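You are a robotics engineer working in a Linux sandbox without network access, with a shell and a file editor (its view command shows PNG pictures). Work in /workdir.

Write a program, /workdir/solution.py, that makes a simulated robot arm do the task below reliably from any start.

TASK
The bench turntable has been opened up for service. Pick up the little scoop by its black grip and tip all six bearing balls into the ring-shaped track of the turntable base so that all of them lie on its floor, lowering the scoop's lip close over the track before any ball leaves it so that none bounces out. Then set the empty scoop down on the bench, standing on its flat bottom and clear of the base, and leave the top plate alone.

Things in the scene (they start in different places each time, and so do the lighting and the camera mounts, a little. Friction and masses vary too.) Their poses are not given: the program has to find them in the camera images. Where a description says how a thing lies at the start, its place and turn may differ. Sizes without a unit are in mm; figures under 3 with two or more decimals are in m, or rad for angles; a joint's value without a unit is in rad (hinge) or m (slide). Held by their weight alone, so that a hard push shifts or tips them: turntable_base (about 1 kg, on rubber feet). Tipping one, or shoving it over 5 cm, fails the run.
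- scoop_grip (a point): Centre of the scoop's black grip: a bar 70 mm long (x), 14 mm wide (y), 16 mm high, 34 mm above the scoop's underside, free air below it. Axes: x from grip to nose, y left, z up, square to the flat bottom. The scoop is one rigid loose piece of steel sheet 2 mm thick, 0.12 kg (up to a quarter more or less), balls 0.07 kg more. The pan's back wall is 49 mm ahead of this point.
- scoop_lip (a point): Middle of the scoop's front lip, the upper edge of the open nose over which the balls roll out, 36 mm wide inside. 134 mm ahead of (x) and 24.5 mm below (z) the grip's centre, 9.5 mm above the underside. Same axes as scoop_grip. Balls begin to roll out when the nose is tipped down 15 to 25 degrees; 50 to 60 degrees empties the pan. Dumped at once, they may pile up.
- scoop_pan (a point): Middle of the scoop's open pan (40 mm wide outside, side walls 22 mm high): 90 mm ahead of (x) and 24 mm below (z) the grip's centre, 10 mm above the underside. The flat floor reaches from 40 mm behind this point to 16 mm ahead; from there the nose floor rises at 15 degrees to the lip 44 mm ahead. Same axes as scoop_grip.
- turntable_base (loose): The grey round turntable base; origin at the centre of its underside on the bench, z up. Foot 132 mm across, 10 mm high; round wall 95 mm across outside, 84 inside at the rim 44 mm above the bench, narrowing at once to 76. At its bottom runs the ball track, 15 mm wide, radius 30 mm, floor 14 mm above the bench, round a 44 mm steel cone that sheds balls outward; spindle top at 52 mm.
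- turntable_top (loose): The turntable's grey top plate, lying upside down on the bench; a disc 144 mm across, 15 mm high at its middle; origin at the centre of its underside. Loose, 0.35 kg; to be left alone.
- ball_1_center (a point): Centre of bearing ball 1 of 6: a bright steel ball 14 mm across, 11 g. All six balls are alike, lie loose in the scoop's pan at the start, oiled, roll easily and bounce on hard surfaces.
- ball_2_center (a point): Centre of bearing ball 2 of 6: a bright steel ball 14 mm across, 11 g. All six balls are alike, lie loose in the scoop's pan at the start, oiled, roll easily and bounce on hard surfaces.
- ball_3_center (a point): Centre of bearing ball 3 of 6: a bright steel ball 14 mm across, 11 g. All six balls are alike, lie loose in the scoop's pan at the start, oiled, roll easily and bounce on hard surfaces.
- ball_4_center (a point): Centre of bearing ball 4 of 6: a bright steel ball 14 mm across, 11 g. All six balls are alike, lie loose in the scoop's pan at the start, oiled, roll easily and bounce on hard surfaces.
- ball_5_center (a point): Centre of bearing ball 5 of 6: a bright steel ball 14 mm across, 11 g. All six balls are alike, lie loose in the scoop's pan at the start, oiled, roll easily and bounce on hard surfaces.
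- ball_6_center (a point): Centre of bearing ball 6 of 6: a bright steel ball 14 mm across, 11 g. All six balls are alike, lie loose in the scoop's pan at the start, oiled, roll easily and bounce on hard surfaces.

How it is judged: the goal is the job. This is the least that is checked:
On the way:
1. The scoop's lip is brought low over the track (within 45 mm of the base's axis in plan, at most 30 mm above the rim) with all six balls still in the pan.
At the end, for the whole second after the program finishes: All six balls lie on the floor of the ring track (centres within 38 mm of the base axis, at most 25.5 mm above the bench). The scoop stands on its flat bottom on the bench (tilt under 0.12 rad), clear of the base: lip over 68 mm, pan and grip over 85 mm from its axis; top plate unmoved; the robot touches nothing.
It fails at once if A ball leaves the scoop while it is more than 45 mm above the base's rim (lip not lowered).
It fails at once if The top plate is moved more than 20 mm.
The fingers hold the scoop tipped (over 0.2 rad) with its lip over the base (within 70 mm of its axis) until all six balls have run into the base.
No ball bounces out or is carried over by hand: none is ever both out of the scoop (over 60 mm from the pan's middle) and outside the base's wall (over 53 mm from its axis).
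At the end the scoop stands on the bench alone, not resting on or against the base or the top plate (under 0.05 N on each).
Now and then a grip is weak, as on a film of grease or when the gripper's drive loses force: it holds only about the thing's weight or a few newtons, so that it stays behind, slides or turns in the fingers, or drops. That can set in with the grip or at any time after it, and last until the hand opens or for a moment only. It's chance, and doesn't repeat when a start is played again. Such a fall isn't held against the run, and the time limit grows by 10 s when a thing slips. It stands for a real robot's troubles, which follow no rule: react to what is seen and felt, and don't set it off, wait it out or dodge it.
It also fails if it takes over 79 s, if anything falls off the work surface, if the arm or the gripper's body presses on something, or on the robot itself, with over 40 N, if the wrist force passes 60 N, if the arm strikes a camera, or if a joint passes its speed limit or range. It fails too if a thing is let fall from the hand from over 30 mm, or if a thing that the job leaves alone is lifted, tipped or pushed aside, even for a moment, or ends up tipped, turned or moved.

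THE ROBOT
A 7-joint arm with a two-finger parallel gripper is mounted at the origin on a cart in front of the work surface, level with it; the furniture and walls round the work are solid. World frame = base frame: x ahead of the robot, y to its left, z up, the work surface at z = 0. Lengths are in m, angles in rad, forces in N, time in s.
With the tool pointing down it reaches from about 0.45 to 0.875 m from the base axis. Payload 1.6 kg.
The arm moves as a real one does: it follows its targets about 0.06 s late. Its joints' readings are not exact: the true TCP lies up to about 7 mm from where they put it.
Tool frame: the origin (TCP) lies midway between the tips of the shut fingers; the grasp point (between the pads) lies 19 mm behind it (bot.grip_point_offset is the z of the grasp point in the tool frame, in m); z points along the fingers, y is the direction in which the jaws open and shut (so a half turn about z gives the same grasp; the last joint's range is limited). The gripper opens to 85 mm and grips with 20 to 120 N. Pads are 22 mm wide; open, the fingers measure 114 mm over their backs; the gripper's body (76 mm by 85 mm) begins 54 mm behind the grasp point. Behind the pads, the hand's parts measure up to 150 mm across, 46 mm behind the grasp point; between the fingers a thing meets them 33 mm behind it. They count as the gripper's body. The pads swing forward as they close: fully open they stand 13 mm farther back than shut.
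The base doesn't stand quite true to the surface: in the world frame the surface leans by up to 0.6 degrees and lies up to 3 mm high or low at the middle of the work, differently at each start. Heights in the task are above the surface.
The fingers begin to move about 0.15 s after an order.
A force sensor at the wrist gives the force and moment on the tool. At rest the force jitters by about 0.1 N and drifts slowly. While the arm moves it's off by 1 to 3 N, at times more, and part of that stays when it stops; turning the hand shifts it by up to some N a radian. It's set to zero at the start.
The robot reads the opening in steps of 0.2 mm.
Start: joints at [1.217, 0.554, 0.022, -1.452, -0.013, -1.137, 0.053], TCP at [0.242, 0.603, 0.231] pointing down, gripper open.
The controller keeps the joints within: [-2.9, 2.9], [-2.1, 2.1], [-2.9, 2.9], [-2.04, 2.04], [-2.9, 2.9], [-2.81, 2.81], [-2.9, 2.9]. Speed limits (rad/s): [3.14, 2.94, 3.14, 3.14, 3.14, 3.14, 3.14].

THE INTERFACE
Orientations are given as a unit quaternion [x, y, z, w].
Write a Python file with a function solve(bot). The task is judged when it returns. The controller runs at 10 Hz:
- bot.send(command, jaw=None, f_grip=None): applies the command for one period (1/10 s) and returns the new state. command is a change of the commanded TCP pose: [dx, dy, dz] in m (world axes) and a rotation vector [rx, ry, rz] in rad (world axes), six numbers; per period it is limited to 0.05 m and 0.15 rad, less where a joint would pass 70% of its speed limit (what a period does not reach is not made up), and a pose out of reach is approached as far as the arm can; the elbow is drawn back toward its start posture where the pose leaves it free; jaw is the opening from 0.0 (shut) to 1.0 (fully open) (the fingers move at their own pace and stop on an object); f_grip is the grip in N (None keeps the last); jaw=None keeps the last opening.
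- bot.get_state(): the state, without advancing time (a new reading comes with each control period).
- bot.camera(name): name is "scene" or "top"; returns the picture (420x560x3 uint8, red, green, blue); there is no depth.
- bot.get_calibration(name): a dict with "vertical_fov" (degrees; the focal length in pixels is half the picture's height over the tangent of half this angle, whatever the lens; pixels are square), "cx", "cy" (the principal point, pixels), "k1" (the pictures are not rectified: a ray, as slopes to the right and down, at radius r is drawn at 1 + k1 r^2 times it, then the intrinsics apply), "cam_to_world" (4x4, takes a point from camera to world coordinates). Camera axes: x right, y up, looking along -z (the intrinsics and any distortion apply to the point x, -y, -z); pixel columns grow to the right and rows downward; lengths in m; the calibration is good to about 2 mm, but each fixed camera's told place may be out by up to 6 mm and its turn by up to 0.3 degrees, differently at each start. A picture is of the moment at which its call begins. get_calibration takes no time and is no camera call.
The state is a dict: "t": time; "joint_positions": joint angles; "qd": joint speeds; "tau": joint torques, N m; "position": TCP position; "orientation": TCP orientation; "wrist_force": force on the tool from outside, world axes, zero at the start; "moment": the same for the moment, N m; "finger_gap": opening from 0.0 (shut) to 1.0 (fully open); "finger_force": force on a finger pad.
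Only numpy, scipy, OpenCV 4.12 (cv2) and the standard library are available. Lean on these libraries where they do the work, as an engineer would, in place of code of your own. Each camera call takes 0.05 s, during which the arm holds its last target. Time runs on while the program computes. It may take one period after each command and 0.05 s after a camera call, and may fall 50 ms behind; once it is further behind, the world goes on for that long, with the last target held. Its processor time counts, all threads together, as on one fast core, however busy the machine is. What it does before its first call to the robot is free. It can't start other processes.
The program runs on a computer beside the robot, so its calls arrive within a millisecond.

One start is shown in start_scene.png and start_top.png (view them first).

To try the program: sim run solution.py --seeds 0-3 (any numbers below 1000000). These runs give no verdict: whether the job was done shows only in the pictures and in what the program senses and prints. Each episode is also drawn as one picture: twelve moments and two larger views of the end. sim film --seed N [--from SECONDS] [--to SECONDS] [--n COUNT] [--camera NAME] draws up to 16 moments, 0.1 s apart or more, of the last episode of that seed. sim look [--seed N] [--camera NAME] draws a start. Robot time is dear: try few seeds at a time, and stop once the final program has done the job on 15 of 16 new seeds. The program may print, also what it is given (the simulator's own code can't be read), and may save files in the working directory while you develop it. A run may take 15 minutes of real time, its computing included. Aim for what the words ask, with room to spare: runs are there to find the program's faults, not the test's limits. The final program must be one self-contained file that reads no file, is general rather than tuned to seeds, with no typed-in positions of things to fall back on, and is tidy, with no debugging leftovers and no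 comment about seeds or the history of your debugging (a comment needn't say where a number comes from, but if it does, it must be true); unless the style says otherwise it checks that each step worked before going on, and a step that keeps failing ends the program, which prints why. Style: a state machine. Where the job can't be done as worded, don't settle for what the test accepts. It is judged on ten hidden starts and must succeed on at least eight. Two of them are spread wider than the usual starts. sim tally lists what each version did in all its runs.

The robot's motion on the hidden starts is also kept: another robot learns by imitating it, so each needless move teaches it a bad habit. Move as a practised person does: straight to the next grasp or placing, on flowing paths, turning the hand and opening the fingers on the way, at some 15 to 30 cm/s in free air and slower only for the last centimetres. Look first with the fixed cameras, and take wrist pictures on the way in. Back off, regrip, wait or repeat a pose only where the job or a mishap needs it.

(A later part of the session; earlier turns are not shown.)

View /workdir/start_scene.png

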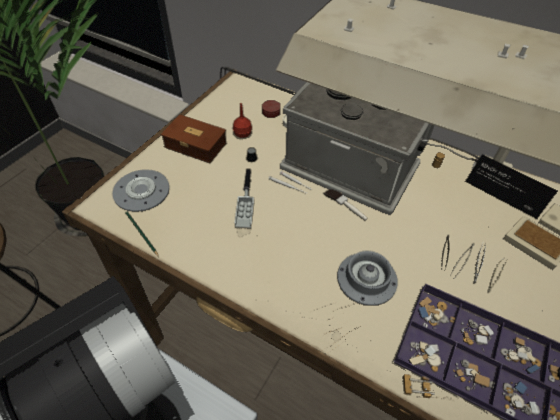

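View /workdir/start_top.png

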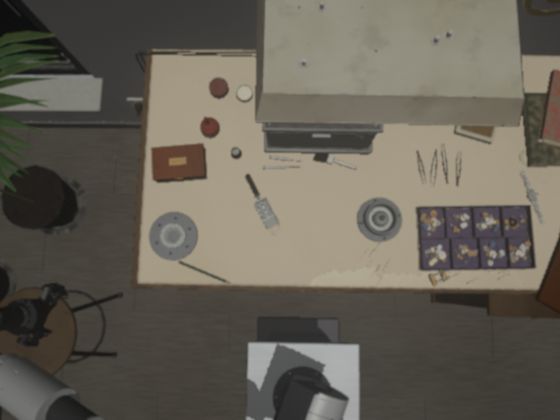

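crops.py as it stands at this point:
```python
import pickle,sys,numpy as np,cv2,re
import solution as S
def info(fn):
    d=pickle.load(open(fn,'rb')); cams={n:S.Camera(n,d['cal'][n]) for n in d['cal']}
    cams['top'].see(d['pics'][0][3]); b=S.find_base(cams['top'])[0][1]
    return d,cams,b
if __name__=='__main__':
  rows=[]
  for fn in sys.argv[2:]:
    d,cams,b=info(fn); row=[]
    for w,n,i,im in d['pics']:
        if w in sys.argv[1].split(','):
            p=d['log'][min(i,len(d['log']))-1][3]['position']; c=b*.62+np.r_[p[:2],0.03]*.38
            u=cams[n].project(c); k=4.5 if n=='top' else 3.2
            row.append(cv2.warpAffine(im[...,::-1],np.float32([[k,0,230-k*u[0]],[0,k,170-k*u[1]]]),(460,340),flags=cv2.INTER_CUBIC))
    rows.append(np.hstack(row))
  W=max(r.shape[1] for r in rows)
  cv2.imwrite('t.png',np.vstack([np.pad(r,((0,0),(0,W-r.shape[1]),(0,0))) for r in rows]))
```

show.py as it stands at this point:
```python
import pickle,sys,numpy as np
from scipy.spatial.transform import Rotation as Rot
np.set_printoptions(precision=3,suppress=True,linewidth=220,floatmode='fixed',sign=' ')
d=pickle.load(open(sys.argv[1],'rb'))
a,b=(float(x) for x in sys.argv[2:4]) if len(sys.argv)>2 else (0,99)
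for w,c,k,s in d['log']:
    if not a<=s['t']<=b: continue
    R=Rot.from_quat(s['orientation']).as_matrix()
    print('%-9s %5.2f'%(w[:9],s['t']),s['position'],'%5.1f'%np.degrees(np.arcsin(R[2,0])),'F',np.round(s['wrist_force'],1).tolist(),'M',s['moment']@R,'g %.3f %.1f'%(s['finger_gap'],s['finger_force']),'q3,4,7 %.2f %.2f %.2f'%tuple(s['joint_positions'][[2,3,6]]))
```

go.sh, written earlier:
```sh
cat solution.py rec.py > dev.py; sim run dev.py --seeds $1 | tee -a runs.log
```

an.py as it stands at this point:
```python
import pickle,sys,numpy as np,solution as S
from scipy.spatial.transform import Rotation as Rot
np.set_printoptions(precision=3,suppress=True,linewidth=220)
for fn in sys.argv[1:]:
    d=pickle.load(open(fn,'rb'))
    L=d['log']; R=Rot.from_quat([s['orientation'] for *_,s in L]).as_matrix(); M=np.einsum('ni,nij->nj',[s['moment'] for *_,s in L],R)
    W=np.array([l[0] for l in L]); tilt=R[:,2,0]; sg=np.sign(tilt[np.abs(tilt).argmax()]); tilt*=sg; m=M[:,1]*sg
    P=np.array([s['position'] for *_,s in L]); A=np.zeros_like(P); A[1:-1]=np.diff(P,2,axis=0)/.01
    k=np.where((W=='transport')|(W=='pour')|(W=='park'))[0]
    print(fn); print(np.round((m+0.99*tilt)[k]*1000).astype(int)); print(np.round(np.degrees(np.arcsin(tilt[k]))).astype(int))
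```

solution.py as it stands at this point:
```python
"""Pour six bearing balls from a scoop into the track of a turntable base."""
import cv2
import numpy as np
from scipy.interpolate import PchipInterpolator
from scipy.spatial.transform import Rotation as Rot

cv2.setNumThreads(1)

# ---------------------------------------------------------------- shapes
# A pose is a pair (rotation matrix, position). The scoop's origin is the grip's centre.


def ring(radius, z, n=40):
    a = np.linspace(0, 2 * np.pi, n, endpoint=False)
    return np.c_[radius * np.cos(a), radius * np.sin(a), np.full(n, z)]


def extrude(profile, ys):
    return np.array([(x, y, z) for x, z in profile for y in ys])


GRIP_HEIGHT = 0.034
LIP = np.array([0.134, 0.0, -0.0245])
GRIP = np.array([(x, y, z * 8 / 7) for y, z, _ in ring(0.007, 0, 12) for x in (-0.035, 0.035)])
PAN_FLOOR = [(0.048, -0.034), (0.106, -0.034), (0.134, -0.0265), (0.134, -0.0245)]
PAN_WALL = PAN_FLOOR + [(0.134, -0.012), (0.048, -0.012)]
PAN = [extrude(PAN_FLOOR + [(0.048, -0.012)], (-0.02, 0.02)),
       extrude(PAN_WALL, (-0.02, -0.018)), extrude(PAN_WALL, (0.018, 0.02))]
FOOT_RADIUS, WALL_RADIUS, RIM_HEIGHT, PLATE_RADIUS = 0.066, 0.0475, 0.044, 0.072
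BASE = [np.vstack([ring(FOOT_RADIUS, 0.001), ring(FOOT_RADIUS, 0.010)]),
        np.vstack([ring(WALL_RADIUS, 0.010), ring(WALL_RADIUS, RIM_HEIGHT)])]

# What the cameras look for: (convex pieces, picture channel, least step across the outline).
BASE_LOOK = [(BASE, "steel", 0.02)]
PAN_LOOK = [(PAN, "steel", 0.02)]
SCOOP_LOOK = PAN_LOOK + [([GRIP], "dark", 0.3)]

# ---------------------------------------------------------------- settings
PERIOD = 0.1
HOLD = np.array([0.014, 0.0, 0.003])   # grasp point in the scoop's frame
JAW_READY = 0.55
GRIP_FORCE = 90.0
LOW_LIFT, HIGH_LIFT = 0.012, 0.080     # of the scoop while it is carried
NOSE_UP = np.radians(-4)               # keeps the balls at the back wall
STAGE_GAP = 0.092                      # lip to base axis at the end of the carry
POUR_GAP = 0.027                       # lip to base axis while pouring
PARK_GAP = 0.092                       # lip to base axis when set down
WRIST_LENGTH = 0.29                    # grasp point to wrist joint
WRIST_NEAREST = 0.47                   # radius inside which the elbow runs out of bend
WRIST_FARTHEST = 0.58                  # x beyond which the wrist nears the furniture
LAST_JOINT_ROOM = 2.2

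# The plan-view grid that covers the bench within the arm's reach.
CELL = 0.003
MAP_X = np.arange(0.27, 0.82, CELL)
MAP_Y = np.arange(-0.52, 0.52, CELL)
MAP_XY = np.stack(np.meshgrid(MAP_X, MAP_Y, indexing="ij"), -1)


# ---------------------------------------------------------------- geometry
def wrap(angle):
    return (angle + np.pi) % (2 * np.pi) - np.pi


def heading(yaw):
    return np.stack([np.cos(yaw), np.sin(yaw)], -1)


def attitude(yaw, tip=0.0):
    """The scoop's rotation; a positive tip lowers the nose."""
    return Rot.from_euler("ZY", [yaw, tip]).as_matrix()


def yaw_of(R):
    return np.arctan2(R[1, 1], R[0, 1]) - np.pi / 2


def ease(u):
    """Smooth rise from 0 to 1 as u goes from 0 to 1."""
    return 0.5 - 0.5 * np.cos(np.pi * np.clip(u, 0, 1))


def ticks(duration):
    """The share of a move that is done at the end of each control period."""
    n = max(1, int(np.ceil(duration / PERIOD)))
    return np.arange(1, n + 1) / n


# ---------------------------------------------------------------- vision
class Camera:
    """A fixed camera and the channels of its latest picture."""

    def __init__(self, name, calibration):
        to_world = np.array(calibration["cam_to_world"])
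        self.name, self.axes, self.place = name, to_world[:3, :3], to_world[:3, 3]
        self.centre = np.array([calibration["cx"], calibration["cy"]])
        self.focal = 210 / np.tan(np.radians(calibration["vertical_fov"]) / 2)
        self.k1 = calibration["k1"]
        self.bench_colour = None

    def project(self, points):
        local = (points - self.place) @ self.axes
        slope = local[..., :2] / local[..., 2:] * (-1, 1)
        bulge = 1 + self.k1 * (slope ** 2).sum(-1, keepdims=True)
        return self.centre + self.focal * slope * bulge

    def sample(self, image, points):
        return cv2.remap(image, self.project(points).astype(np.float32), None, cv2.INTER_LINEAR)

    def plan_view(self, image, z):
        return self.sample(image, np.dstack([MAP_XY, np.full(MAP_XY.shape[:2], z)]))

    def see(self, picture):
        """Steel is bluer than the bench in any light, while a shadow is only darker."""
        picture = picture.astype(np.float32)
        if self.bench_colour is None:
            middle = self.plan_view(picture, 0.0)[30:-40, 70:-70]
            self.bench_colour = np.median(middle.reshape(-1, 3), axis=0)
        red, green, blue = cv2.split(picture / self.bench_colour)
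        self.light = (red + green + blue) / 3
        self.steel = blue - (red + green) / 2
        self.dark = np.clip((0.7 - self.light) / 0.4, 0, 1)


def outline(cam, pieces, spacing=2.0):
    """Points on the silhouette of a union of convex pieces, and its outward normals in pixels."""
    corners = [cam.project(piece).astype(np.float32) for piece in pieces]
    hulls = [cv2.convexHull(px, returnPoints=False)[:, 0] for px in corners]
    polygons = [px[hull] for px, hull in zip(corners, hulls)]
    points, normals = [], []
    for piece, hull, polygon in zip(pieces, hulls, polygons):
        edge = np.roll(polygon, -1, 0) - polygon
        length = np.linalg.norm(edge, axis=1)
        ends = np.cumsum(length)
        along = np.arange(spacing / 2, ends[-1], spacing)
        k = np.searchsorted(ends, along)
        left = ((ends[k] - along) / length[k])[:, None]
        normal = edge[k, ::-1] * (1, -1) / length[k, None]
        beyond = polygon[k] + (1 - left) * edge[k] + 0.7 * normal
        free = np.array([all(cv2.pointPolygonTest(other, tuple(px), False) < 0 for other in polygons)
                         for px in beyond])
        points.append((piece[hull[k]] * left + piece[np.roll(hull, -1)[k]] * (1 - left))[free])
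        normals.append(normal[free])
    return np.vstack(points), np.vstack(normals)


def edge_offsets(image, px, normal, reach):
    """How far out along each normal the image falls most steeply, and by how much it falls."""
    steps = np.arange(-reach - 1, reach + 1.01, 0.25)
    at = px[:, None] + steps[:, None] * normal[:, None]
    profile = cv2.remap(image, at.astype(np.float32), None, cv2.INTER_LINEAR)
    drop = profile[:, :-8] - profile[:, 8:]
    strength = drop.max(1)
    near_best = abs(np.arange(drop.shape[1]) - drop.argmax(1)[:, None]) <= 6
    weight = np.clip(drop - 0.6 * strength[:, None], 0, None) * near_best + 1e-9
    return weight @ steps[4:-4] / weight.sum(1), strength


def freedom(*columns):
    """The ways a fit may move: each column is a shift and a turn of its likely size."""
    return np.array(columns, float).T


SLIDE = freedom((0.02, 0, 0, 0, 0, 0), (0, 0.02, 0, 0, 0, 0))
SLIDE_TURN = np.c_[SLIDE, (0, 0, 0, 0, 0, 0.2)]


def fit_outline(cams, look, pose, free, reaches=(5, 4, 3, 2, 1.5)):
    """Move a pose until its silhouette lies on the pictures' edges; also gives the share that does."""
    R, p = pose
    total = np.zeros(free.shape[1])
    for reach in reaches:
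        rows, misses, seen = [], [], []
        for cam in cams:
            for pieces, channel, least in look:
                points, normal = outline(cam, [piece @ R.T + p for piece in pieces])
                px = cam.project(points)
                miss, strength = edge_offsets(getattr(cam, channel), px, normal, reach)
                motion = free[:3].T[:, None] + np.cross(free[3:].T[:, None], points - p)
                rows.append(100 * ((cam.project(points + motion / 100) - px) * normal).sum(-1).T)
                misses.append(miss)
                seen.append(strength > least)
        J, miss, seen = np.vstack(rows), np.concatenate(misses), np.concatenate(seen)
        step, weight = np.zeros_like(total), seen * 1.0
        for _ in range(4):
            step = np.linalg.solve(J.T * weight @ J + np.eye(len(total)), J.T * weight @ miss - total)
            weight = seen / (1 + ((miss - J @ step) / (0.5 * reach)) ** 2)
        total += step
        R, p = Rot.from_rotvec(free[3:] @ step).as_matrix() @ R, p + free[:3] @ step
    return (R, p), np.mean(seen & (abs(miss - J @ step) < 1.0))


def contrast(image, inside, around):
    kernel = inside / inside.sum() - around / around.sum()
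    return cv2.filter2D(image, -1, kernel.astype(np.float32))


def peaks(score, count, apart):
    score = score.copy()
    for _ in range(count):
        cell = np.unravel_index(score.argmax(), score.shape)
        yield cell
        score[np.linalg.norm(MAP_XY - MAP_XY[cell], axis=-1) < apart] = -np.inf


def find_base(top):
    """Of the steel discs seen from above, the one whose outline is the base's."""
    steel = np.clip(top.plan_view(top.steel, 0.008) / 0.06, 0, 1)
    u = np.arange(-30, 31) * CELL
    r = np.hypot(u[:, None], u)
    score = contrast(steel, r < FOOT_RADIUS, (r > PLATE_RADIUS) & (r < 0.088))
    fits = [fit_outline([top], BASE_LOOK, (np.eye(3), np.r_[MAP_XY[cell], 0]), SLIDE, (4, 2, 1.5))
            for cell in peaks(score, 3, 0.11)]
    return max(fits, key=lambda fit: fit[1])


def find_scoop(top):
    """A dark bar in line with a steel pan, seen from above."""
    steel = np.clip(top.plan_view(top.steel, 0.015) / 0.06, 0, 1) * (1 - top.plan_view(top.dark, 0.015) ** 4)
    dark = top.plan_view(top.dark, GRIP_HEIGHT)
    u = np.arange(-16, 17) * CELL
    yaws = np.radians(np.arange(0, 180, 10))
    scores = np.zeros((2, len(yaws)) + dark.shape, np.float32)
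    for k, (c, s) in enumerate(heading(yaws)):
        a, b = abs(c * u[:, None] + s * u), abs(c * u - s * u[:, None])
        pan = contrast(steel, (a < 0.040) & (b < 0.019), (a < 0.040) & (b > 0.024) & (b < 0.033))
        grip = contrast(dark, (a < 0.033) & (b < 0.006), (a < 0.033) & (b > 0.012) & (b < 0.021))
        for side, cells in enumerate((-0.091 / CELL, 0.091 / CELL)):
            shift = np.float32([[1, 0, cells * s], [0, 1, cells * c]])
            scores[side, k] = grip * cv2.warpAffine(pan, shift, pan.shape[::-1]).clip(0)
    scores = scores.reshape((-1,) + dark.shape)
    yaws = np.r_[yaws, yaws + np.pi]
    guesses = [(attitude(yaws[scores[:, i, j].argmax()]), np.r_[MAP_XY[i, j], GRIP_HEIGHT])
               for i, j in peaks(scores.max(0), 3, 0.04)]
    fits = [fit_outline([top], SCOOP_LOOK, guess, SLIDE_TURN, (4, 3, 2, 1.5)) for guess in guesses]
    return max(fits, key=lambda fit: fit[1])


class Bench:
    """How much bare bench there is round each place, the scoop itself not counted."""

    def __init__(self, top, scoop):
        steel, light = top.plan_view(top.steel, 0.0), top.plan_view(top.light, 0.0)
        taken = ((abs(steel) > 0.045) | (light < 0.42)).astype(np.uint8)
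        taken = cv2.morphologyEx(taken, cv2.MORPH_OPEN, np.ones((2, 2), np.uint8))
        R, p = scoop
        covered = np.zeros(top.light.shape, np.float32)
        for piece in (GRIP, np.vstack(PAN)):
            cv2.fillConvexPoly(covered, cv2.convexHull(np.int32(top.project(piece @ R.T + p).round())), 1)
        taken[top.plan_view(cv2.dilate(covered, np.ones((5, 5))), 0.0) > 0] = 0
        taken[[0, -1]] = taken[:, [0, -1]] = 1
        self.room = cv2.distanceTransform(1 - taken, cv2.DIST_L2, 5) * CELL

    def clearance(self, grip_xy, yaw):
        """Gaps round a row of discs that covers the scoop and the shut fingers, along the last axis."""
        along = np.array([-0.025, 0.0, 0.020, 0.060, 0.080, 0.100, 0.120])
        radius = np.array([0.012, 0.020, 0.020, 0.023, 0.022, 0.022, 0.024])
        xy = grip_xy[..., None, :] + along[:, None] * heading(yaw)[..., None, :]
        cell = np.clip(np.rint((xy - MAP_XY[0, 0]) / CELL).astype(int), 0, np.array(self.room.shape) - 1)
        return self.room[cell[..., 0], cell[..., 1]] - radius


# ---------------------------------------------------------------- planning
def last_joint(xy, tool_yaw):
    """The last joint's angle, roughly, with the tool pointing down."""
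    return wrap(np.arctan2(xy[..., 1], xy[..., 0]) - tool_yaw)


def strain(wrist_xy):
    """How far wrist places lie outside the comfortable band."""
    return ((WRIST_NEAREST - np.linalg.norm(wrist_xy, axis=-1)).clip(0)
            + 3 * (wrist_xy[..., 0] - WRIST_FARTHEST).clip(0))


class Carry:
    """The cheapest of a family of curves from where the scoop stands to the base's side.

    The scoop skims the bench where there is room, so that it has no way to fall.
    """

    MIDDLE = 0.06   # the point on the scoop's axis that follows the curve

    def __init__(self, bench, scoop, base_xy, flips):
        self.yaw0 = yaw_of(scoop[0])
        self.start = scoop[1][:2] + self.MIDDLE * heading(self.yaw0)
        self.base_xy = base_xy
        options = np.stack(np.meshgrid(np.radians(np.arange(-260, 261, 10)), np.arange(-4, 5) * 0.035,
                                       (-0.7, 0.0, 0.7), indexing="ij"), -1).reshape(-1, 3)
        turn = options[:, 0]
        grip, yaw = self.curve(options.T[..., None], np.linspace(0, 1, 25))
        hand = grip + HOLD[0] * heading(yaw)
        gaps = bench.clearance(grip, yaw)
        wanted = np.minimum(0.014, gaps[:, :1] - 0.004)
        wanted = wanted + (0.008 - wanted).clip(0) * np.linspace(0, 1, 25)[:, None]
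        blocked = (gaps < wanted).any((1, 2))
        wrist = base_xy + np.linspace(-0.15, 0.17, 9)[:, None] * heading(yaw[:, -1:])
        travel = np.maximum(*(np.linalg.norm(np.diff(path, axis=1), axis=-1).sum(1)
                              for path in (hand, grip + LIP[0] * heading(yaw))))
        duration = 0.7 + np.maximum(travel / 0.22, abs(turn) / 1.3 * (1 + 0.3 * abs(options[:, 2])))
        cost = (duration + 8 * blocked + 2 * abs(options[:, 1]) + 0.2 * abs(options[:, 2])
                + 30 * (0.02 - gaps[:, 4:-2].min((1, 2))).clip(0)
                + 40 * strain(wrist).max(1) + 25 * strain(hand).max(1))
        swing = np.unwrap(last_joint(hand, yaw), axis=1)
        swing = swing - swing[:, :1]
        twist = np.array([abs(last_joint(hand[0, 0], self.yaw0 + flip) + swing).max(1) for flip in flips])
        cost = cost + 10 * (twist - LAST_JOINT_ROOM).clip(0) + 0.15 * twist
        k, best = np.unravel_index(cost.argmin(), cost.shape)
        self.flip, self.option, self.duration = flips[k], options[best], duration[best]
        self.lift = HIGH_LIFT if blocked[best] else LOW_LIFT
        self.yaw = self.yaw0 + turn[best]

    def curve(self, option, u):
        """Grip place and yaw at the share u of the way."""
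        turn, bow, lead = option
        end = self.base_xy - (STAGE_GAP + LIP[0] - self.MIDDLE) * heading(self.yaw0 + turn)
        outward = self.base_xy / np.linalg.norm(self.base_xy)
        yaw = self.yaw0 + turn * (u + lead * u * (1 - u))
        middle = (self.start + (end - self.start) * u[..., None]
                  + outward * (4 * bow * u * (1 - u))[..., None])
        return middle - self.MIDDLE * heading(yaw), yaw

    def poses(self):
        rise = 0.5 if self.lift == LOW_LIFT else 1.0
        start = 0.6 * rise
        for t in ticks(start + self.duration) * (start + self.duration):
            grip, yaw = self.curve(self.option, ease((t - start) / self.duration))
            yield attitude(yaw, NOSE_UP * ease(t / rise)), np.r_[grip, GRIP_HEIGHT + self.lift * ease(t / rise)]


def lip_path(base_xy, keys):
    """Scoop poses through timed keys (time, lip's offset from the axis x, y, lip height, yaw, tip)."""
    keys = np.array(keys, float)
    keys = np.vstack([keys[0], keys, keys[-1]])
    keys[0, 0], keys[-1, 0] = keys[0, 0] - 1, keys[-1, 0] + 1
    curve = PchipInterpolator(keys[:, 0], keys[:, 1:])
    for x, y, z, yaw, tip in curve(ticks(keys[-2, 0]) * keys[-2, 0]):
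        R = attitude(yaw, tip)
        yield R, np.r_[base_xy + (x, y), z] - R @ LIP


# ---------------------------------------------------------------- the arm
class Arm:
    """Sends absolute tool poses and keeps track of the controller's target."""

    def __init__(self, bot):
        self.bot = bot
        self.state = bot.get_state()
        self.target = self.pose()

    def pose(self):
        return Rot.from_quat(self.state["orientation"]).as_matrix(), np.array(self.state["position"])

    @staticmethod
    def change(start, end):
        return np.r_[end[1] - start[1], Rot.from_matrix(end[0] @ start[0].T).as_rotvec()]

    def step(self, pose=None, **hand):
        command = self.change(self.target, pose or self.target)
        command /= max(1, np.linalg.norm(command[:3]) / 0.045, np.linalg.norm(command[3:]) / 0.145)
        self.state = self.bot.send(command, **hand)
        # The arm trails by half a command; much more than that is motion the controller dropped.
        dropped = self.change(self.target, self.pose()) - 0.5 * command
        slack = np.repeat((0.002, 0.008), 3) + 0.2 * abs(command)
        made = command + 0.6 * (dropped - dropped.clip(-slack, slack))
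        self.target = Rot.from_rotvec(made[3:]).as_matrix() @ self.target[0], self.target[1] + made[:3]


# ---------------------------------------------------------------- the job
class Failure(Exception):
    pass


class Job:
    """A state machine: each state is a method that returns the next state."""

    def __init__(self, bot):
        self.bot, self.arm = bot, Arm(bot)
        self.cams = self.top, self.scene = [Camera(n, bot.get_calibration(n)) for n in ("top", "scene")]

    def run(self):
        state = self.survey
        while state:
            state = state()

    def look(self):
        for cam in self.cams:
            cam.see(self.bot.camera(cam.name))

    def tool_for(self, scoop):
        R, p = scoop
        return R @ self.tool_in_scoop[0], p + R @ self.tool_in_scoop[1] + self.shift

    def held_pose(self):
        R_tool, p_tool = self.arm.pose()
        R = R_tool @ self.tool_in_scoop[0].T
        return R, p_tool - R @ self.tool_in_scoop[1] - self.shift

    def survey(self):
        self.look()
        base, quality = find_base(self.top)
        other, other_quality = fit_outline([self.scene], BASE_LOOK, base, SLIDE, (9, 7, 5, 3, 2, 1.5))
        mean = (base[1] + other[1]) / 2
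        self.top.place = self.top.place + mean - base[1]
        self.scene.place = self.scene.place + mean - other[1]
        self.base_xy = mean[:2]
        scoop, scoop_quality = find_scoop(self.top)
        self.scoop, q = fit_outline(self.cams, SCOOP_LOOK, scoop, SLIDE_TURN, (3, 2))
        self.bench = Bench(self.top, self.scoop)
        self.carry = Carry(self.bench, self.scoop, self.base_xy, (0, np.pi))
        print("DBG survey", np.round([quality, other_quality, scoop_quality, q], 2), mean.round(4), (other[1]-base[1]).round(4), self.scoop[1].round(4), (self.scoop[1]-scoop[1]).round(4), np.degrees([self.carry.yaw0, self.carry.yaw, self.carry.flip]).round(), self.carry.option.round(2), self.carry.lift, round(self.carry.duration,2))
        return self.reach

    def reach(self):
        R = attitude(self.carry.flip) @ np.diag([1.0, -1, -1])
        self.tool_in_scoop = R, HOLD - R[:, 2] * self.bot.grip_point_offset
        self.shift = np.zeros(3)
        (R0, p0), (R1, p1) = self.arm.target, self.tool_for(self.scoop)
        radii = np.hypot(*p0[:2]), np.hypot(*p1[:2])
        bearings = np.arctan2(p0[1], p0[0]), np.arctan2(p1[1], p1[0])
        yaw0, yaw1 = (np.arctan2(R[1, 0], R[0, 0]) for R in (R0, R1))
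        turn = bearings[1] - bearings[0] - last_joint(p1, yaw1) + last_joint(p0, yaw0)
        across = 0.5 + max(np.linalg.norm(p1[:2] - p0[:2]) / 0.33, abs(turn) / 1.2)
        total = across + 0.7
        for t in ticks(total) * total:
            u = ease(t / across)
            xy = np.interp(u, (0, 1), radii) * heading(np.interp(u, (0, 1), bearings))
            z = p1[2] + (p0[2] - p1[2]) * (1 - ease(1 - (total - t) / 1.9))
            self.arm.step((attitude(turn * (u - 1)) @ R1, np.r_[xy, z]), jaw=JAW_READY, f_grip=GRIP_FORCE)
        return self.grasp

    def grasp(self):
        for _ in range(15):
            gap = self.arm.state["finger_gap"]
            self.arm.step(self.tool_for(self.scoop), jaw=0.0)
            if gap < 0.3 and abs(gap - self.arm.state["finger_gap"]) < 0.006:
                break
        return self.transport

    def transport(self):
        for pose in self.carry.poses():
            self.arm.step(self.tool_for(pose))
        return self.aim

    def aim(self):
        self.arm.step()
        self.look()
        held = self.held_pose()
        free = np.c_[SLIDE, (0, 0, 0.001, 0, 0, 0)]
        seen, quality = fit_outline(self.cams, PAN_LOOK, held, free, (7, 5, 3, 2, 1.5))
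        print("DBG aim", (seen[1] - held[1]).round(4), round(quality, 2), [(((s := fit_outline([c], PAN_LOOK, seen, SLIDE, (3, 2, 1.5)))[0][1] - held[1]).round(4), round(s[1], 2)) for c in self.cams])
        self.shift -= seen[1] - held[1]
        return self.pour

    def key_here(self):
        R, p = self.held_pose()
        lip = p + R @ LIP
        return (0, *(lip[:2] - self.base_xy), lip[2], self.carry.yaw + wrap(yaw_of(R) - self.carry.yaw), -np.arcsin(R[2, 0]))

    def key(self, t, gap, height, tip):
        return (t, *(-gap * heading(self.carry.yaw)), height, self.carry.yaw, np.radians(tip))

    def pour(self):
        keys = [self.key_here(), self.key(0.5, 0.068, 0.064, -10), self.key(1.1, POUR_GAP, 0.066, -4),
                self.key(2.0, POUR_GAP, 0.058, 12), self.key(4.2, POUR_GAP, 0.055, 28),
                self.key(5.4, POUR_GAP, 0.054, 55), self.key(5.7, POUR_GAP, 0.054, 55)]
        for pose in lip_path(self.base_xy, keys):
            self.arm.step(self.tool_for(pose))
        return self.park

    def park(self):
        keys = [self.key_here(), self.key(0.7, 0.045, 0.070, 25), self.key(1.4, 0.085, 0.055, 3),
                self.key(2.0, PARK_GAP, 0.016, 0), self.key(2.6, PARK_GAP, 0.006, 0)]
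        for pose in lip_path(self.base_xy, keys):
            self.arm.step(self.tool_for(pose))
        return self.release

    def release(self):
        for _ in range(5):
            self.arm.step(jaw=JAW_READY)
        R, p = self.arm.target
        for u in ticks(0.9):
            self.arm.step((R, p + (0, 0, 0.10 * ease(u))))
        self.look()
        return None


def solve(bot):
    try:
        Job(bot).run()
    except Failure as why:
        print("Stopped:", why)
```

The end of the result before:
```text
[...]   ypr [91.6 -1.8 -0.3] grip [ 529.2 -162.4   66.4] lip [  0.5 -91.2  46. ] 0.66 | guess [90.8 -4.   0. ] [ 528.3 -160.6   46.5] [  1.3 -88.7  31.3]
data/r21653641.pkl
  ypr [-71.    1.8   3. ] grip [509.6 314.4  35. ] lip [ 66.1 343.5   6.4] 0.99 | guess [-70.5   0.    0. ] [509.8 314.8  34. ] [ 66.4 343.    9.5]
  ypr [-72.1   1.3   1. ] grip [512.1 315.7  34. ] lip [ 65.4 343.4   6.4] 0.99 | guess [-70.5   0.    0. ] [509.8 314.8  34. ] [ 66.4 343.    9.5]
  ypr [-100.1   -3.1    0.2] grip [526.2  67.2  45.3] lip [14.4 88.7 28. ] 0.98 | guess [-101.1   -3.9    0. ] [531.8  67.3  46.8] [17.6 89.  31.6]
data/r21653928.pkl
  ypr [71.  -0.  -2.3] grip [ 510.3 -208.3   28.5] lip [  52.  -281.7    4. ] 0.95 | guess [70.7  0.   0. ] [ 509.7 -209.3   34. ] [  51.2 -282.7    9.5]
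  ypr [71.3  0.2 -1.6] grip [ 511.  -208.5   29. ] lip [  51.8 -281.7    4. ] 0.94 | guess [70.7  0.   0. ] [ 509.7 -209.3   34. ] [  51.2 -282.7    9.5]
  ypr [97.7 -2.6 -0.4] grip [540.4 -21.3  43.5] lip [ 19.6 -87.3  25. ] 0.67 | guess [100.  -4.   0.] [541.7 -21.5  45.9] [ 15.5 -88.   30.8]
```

```bash
cd /workdir; python3 - <<'E'
s=open('solution.py').read()
s=s.replace("GRIP_FORCE = 90.0","GRIP_FORCE = 118.0")
s=s.replace("self.key(0.5, 0.068, 0.064, -10), self.key(1.1, POUR_GAP, 0.066, -4)","self.key(0.55, 0.070, 0.066, -11), self.key(1.15, POUR_GAP, 0.069, -6)")
s=s.replace("self.key(2.0, POUR_GAP, 0.058, 12), self.key(4.2, POUR_GAP, 0.055, 28)","self.key(2.0, POUR_GAP, 0.063, 9), self.key(4.2, POUR_GAP, 0.061, 25)")
s=s.replace("self.key(5.4, POUR_GAP, 0.054, 55), self.key(5.7, POUR_GAP, 0.054, 55)","self.key(5.4, POUR_GAP, 0.060, 53), self.key(5.6, POUR_GAP, 0.060, 53)")
s=s.replace("""self.key(2.0, PARK_GAP, 0.016, 0), self.key(2.6, PARK_GAP, 0.006, 0)]
        for pose in lip_path(self.base_xy, keys):
            self.arm.step(self.tool_for(pose))
""","""self.key(2.0, PARK_GAP, 0.022, -1)]
        for pose in lip_path(self.base_xy, keys):
            self.arm.step(self.tool_for(pose))
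        free = self.arm.state["wrist_force"][2]
        R, p = self.arm.target
        for k in range(1, 15):
            self.arm.step((R, p - (0, 0, 0.0016 * k)))
            if self.arm.state["wrist_force"][2] - free > 2.5:
                break
""")
open('solution.py','w').write(s)
E
sh go.sh 3-8 | grep -v drawn
```

```text
seed 3: ran (16.7 s, 0.1 s of it while the program computed)
  peaks (forces smoothed over 0.04 s; joint_speed as a share of its limit): {'wrist_N': 8.04, 'joint_speed': 0.25}
  printed:
    DBG survey [1.   1.   0.99 0.93] [ 0.546  -0.1124  0.    ] [0.0001 0.0058 0.    ] [0.4733 0.1479 0.034 ] [-0.0003 -0.0013  0.    ] [-23. -83.   0.] [-1.05  0.    0.  ] 0.012 1.51
    DBG aim [-0.0031 -0.0026 -0.0014] 0.96 [(array([-0.0028, -0.0021, -0.0014]), np.float64(1.0)), (array([-0.0036, -0.003 , -0.0014]), np.float64(0.95))]
    REC /workdir/data/r21680640.pkl
seed 4: ran (17.07 s, 0.07 s of it while the program computed)
  peaks (forces smoothed over 0.04 s; joint_speed as a share of its limit): {'wrist_N': 9.89, 'joint_speed': 0.23}
  printed:
    DBG survey [1.   1.   0.95 0.84] [0.5695 0.2046 0.    ] [0.0044 0.0037 0.    ] [ 0.4262 -0.1299  0.034 ] [ 0.0014 -0.0012  0.    ] [ 80.  90. 180.] [0.17 0.   0.  ] 0.012 1.51
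    DBG aim [-0.0039 -0.0009 -0.0003] 0.56 [(array([-0.0041,  0.0011, -0.0003]), np.float64(0.22)), (array([-0.004 , -0.0015, -0.0003]), np.float64(0.95))]
    REC /workdir/data/r21681199.pkl
seed 5: ran (17.95 s, 0.15 s of it while the program computed)
  peaks (forces smoothed over 0.04 s; joint_speed as a share of its limit): {'wrist_N': 9.67, 'joint_speed': 0.34}
  printed:
    DBG survey [1.   0.97 0.96 0.91] [ 0.4516 -0.0818  0.    ] [ 0.0035 -0.      0.    ] [0.4968 0.0189 0.034 ] [-0.0017  0.0003  0.    ] [-231. -101.  180.] [ 2.27 -0.04  0.  ] 0.012 2.45
    DBG aim [-0.0012  0.0105 -0.0018] 0.96 [(array([-0.0003,  0.0108, -0.0018]), np.float64(0.99)), (array([-0.002 ,  0.0102, -0.0018]), np.float64(0.95))]
    REC /workdir/data/r21681358.pkl
seed 6: ran (18.2 s, 0.1 s of it while the program computed)
  peaks (forces smoothed over 0.04 s; joint_speed as a share of its limit): {'wrist_N': 5.93, 'joint_speed': 0.41}
  printed:
    DBG survey [1.   1.   0.99 0.87] [0.4477 0.2124 0.    ] [0.0059 0.009  0.    ] [ 0.5459 -0.099   0.034 ] [ 0.     -0.0016  0.    ] [-108. -238.  180.] [-2.27  0.    0.  ] 0.012 2.45
    DBG aim [-0.0029  0.0119 -0.0001] 0.58 [(array([-0.0021,  0.0116, -0.0001]), np.float64(0.17)), (array([-0.0029,  0.0118, -0.0001]), np.float64(0.95))]
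    REC /workdir/data/r21681412.pkl
seed 7: ran (17.96 s, 0.06 s of it while the program computed)
  peaks (forces smoothed over 0.04 s; joint_speed as a share of its limit): {'wrist_N': 9.71, 'joint_speed': 0.38}
  printed:
    DBG survey [1.   0.96 0.97 0.81] [ 0.4665 -0.157   0.    ] [-0.006   0.0009  0.    ] [0.5226 0.0427 0.034 ] [0.0005 0.     0.    ] [ 50. -90.   0.] [-2.44  0.    0.  ] 0.012 2.58
    DBG aim [-0.0049  0.0084 -0.0006] 0.93 [(array([-0.0047,  0.0088, -0.0006]), np.float64(0.95)), (array([-0.0051,  0.0081, -0.0006]), np.float64(0.93))]
    REC /workdir/data/r21686603.pkl
seed 8: ran (17.82 s, 0.12 s of it while the program computed)
  peaks (forces smoothed over 0.04 s; joint_speed as a share of its limit): {'wrist_N': 7.74, 'joint_speed': 0.26}
  printed:
    DBG survey [1.   1.   0.97 0.82] [0.5462 0.1524 0.    ] [0.0084 0.0026 0.    ] [ 0.3995 -0.2598  0.034 ] [0.0004 0.0006 0.    ] [60. 80.  0.] [0.35 0.   0.  ] 0.012 1.69
    DBG aim [-0.0008 -0.0018 -0.0014] 0.79 [(array([ 0.    , -0.0015, -0.0014]), np.float64(0.75)), (array([-0.0016, -0.0022, -0.0014]), np.float64(0.83))]
    REC /workdir/data/r21687854.pkl
6 run
```

```bash
cd /workdir; cat > plot.py <<'E'
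import pickle,sys,numpy as np,cv2
from scipy.spatial.transform import Rotation as Rot
rows=[]
for fn in sys.argv[1:]:
    L=pickle.load(open(fn,'rb'))['log']; S=[l[3] for l in L]
    R=Rot.from_quat([s['orientation'] for s in S]).as_matrix(); M=np.einsum('ni,nij->nj',[s['moment'] for s in S],R)
    tilt=R[:,2,0]; sg=np.sign(tilt[np.abs(tilt).argmax()]); t=np.array([s['t'] for s in S]); F=np.array([s['wrist_force'] for s in S])
    im=np.full((230,900,3),255,np.uint8); k=880/max(t[-1],18); X=t*k
    def pl(y,c): cv2.polylines(im,[np.int32(np.c_[X,np.clip(y,0,229)])],False,c,1,cv2.LINE_AA)
    for y in (70,120,170): cv2.line(im,(0,y),(900,y),(220,220,220))
    pl(120-500*sg*(M[:,1]+.99*tilt),(0,0,255)); pl(170-10*F[:,2],(255,0,0)); pl(229-1.7*np.array([s['finger_force'] for s in S]),(0,150,0)); pl(220-2*np.degrees(np.arcsin(sg*tilt)),(0,0,0)); pl(229-200*np.array([s['finger_gap'] for s in S]),(200,0,200))
    for i in range(len(L)):
        if i==0 or L[i][0]!=L[i-1][0]: cv2.line(im,(int(X[i]),0),(int(X[i]),230),(200,200,200)); cv2.putText(im,L[i][0][:6],(int(X[i]),10+10*(i%2)),0,.35,(0,0,0))
    cv2.putText(im,fn[-12:-4],(0,45),0,.5,(0,0,0)); im[-1]=0; rows.append(im)
if len(rows)%2: rows.append(rows[0]*0)
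cv2.imwrite('p.png',np.vstack([np.hstack(rows[i:i+2]) for i in range(0,len(rows),2)]))
E
F=$(ls data/r*.pkl | tail -6); python3 plot.py $F; python3 crops.py aim,end $F
```

View /workdir/p.png

View /workdir/t.png

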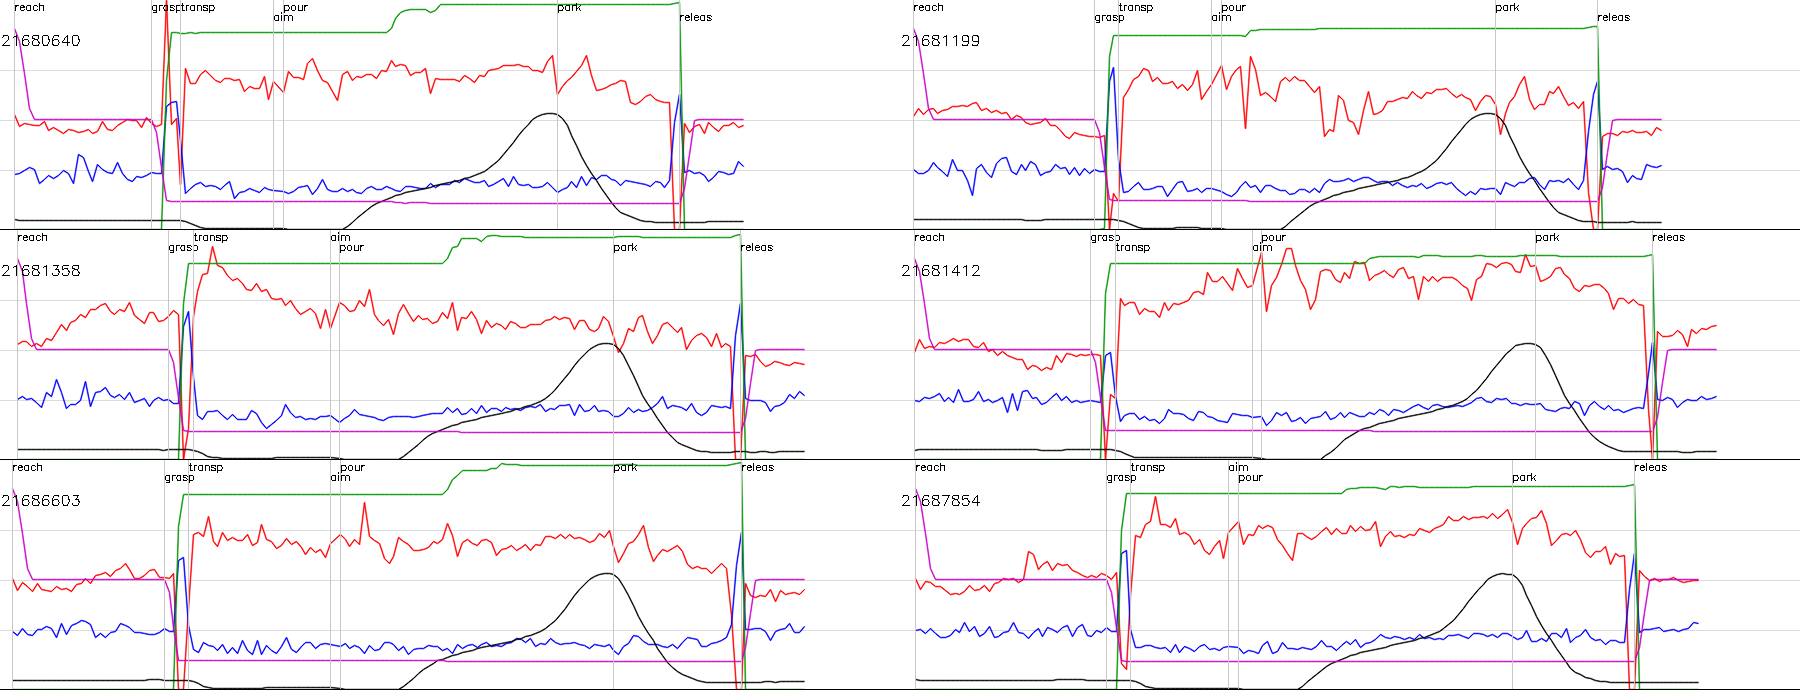

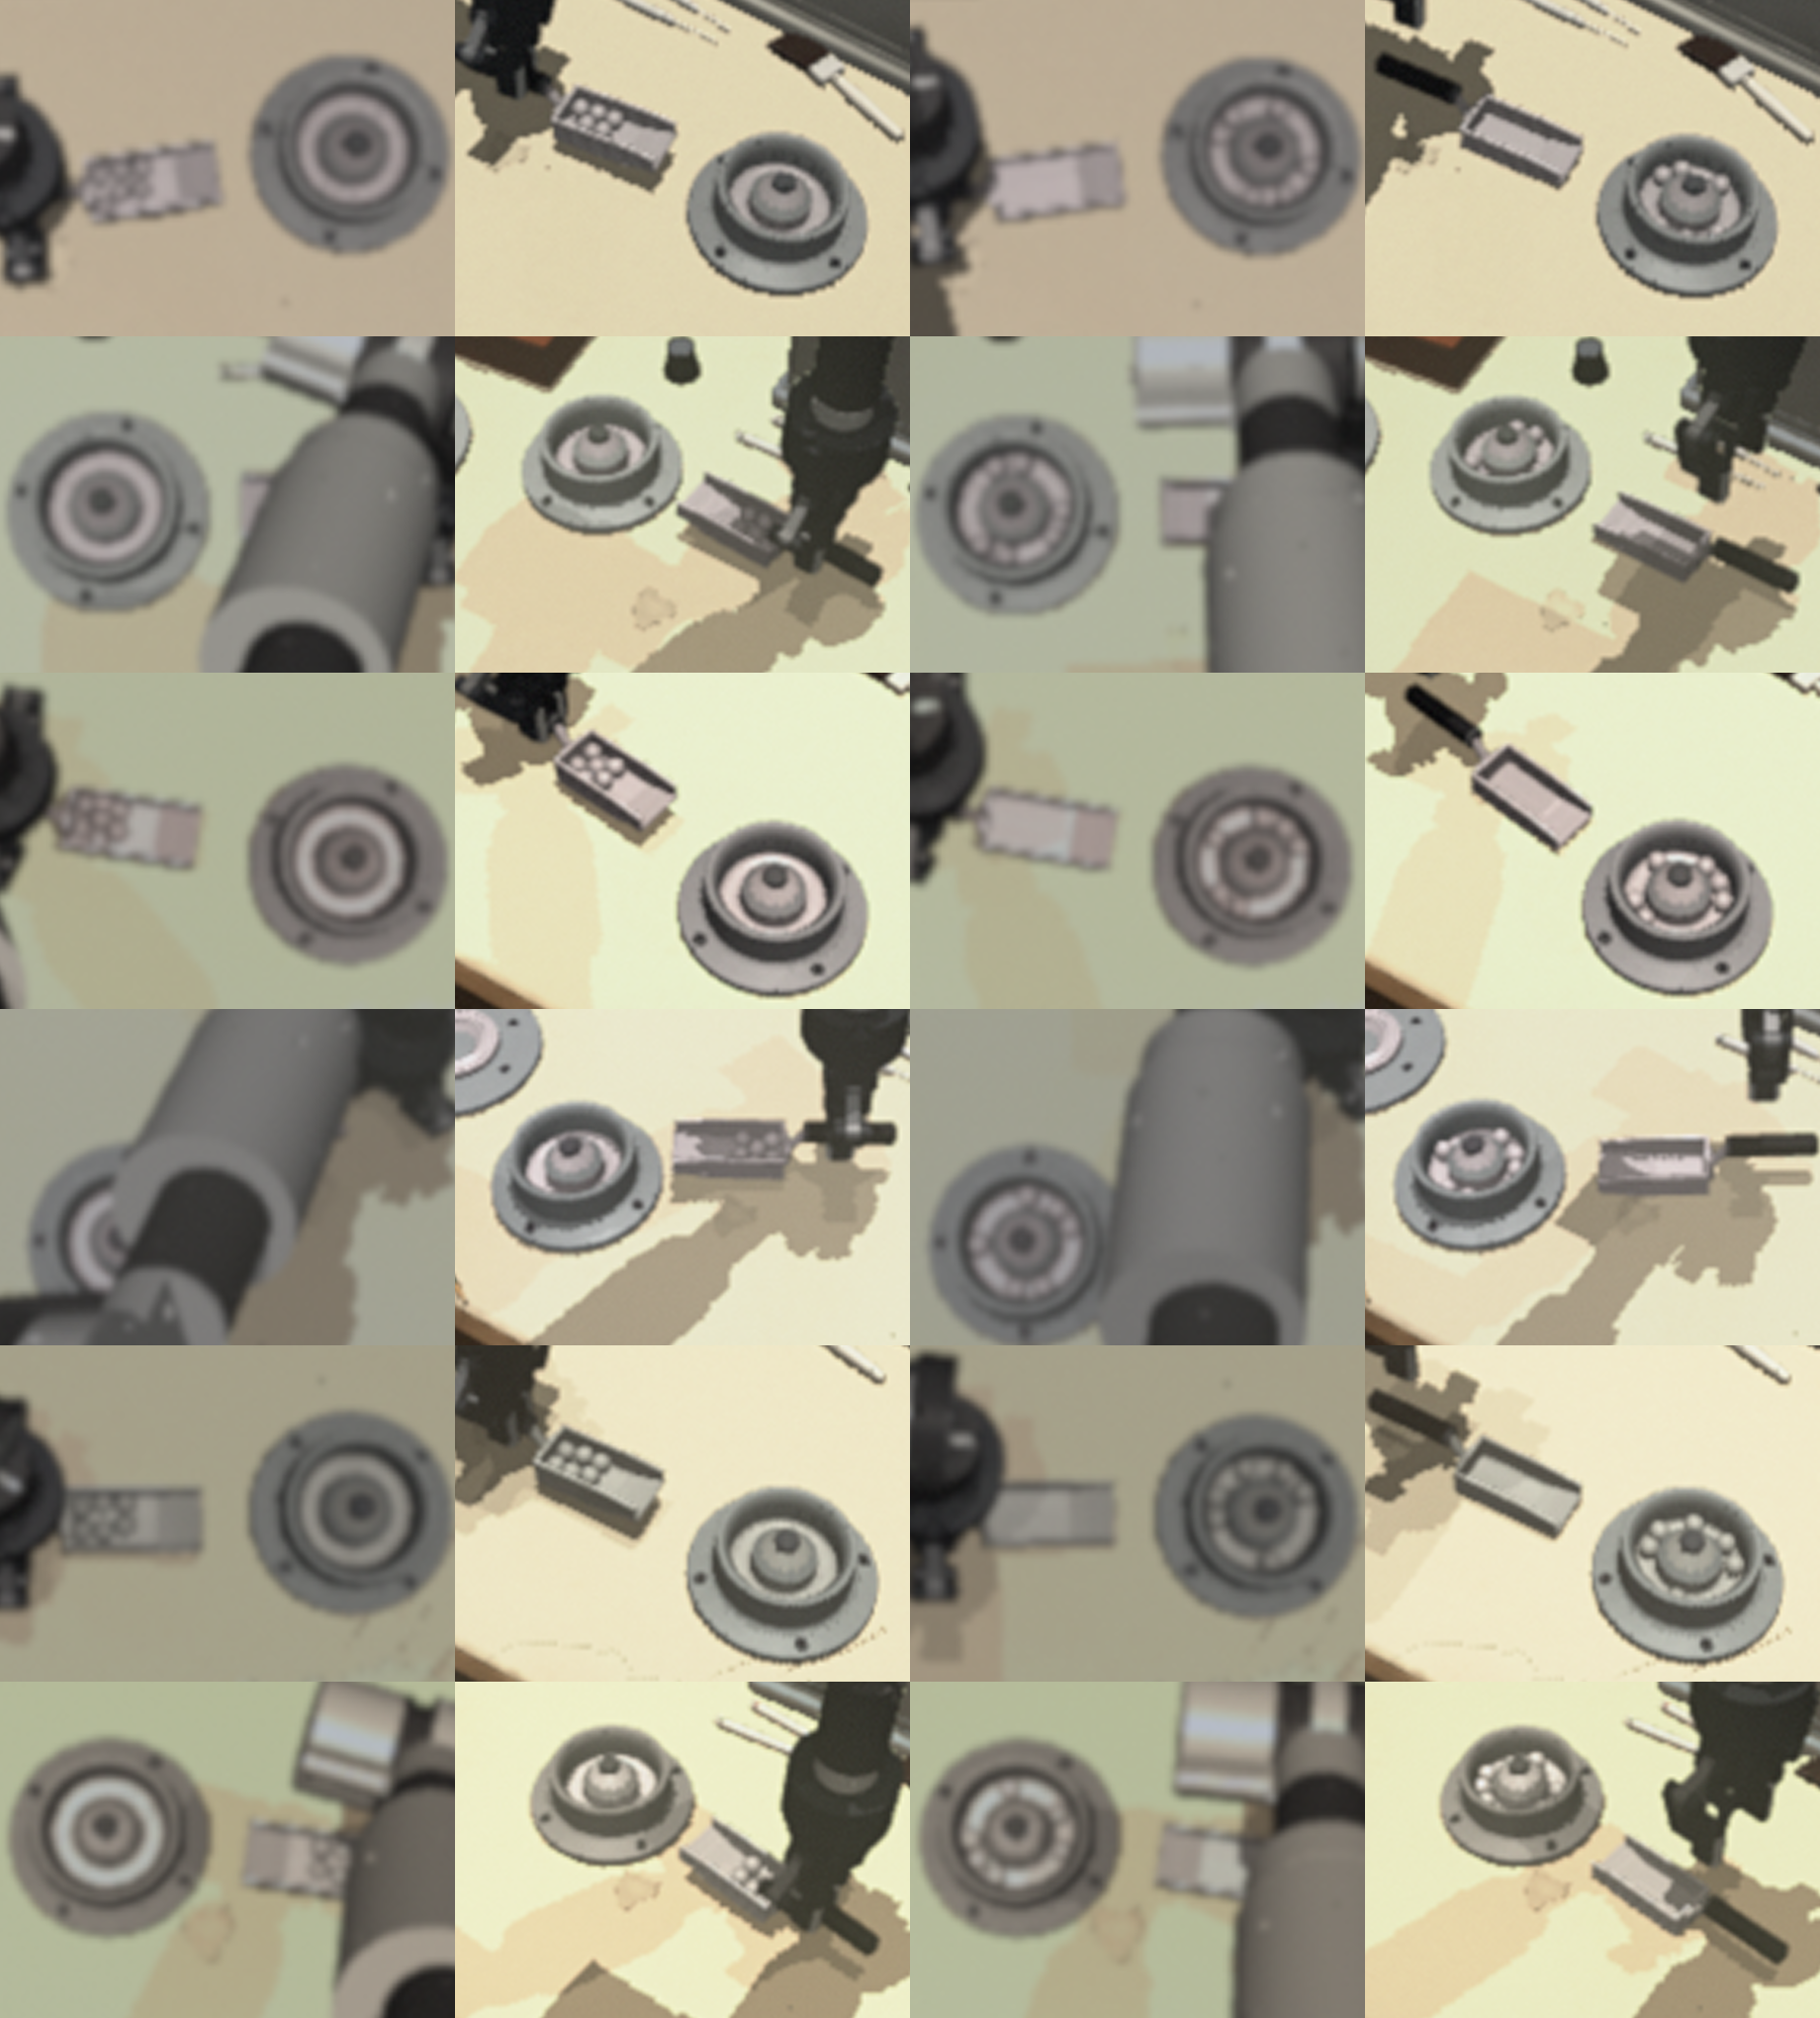

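```bash
cd /workdir; python3 show.py data/r21681199.pkl 6.0 7.6; cat > an3.py <<'E'
import pickle,sys,numpy as np
from scipy.spatial.transform import Rotation as Rot
np.set_printoptions(precision=3,suppress=True,linewidth=220)
XX=[];YY=[];I=[]
for j,fn in enumerate(sys.argv[1:]):
    L=pickle.load(open(fn,'rb'))['log']; S=[l[3] for l in L]; W=np.array([l[0] for l in L]); C=np.array([l[1] for l in L])
    P=np.array([s['position'] for s in S]); F=np.array([s['wrist_force'] for s in S])
    g=np.where(W=='grasp')[0][-1]; k=np.where(W=='park')[0]; k=k[F[k,2]-np.median(F[k,2])>1.5][0]
    print(fn,'touch dz',(P[k,2]-P[g,2]).round(4),'F',(F[k,2]-F[k-3,2]).round(1),'dist',np.linalg.norm(P[k]-P[g]).round(2))
    R=Rot.from_quat([s['orientation'] for s in S]).as_matrix(); M=np.einsum('ni,nij->nj',[s['moment'] for s in S],R)
    Cw=C.copy(); Cw[:,:3]-=np.cross(C[:,3:],R[:,:,2]*0.12)
    A=np.diff(Cw,axis=0,prepend=0)/.01
    ax=[np.einsum('ni,ni->n',np.roll(A[:,:3],l,0),R[:,:,0]) for l in range(3)]; al=[np.einsum('ni,ni->n',np.roll(A[:,3:],l,0),R[:,:,1]) for l in range(2)]
    Fx=np.einsum('ni,ni->n',F,R[:,:,0])
    k=np.where(W=='transport')[0][3:]; k=np.r_[k,np.where(W=='pour')[0][:17]]
    X=np.c_[R[:,2,0],np.array(ax).T,np.array(al).T,Fx][k]; XX.append(X-X.mean(0)); YY.append(M[k,1]-M[k,1].mean())
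X=np.vstack(XX);Y=np.concatenate(YY)
for cols in ([0],[0,1],[0,1,2],[0,1,2,3],[0,1,2,3,4,5],[0,6],[0,1,2,3,4,5,6]):
    c=np.linalg.lstsq(X[:,cols],Y,rcond=None)[0]; r=Y-X[:,cols]@c; print(cols,c,r.std().round(4),np.percentile(abs(r),[95,99,100]))
E
python3 an3.py data/r*.pkl
```

```text
transport  6.08 [ 0.560 -0.012  0.031]  -4.0 F [1.2, 0.8, -1.9] M [ 0.057  0.168  0.014] g 0.143 113.9 q3,4,7 -0.40 -1.74 1.13
transport  6.17 [ 0.566 -0.007  0.031]  -4.0 F [1.4, 1.4, -2.2] M [ 0.057  0.111  0.012] g 0.143 113.9 q3,4,7 -0.39 -1.72 1.14
transport  6.28 [ 0.568 -0.005  0.030]  -4.0 F [1.3, 1.1, -1.9] M [ 0.113  0.126  0.038] g 0.143 113.9 q3,4,7 -0.37 -1.72 1.16
aim        6.38 [ 0.569 -0.005  0.031]  -4.0 F [1.1, 0.9, -1.9] M [ 0.047  0.140  0.005] g 0.143 113.9 q3,4,7 -0.36 -1.72 1.17
pour       6.58 [ 0.569 -0.005  0.032]  -4.2 F [0.9, 0.8, -2.2] M [ 0.022  0.181  0.017] g 0.143 113.9 q3,4,7 -0.35 -1.72 1.18
pour       6.67 [ 0.570 -0.001  0.033]  -5.2 F [1.0, 1.0, -2.4] M [ 0.033  0.152  0.025] g 0.143 113.9 q3,4,7 -0.32 -1.73 1.18
pour       6.78 [ 0.570  0.002  0.039]  -6.9 F [0.6, 1.0, -2.6] M [ 0.021  0.205  0.020] g 0.143 113.9 q3,4,7 -0.29 -1.73 1.17
pour       6.88 [ 0.571  0.005  0.045]  -8.8 F [1.1, 0.8, -2.3] M [ 0.033  0.253  0.011] g 0.143 113.9 q3,4,7 -0.26 -1.73 1.16
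pour       6.97 [ 0.572  0.010  0.050] -10.2 F [1.8, 0.2, -1.6] M [ 0.045  0.282  0.010] g 0.143 113.9 q3,4,7 -0.24 -1.72 1.16
pour       7.08 [ 0.574  0.016  0.053] -11.0 F [1.1, 0.9, -1.1] M [ 0.032  0.171 -0.024] g 0.141 113.2 q3,4,7 -0.22 -1.72 1.16
pour       7.17 [ 0.574  0.021  0.054] -10.8 F [1.0, 0.1, -1.8] M [ 0.042  0.312  0.013] g 0.138 117.0 q3,4,7 -0.21 -1.73 1.19
pour       7.28 [ 0.573  0.030  0.055] -10.2 F [1.0, 0.6, -1.6] M [ 0.038  0.277  0.013] g 0.138 117.0 q3,4,7 -0.21 -1.73 1.22
pour       7.38 [ 0.573  0.041  0.057]  -9.4 F [0.7, 0.6, -2.3] M [ 0.029  0.211  0.010] g 0.138 117.1 q3,4,7 -0.21 -1.73 1.26
pour       7.47 [ 0.573  0.051  0.060]  -8.5 F [1.0, 1.4, -1.5] M [ 0.033  0.201  0.014] g 0.138 117.2 q3,4,7 -0.22 -1.73 1.30
pour       7.58 [ 0.572  0.058  0.062]  -7.3 F [0.8, 1.2, -1.6] M [ 0.037  0.173  0.012] g 0.138 117.2 q3,4,7 -0.22 -1.73 1.34
data/r21653362.pkl touch dz 0.0032 F 8.2 dist 0.06
data/r21653641.pkl touch dz 0.0045 F 6.0 dist 0.25
data/r21653928.pkl touch dz 0.0065 F 10.6 dist 0.19
data/r21680640.pkl touch dz 0.005 F 6.0 dist 0.06
data/r21681199.pkl touch dz 0.011 F 5.4 dist 0.18
data/r21681358.pkl touch dz 0.0037 F 7.1 dist 0.09
data/r21681412.pkl touch dz 0.0055 F 3.4 dist 0.14
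data/r21686603.pkl touch dz 0.0039 F 1.8 dist 0.06
data/r21687854.pkl touch dz 0.0046 F 5.1 dist 0.22
[0] [-1.034] 0.0278 [0.052 0.075 0.109]
[0, 1] [-0.981 -0.11 ] 0.0207 [0.044 0.061 0.108]
[0, 1, 2] [-0.99  -0.132  0.032] 0.0204 [0.044 0.063 0.109]
[0, 1, 2, 3] [-0.994 -0.129  0.022  0.01 ] 0.0204 [0.044 0.063 0.109]
[0, 1, 2, 3, 4, 5] [-0.983 -0.127  0.025  0.01   0.001  0.005] 0.0202 [0.045 0.061 0.113]
[0, 6] [-0.916  0.038] 0.0205 [0.04  0.059 0.087]
[0, 1, 2, 3, 4, 5, 6] [-0.924 -0.091  0.022  0.007 -0.001  0.004  0.026] 0.0169 [0.035 0.053 0.1  ]
```

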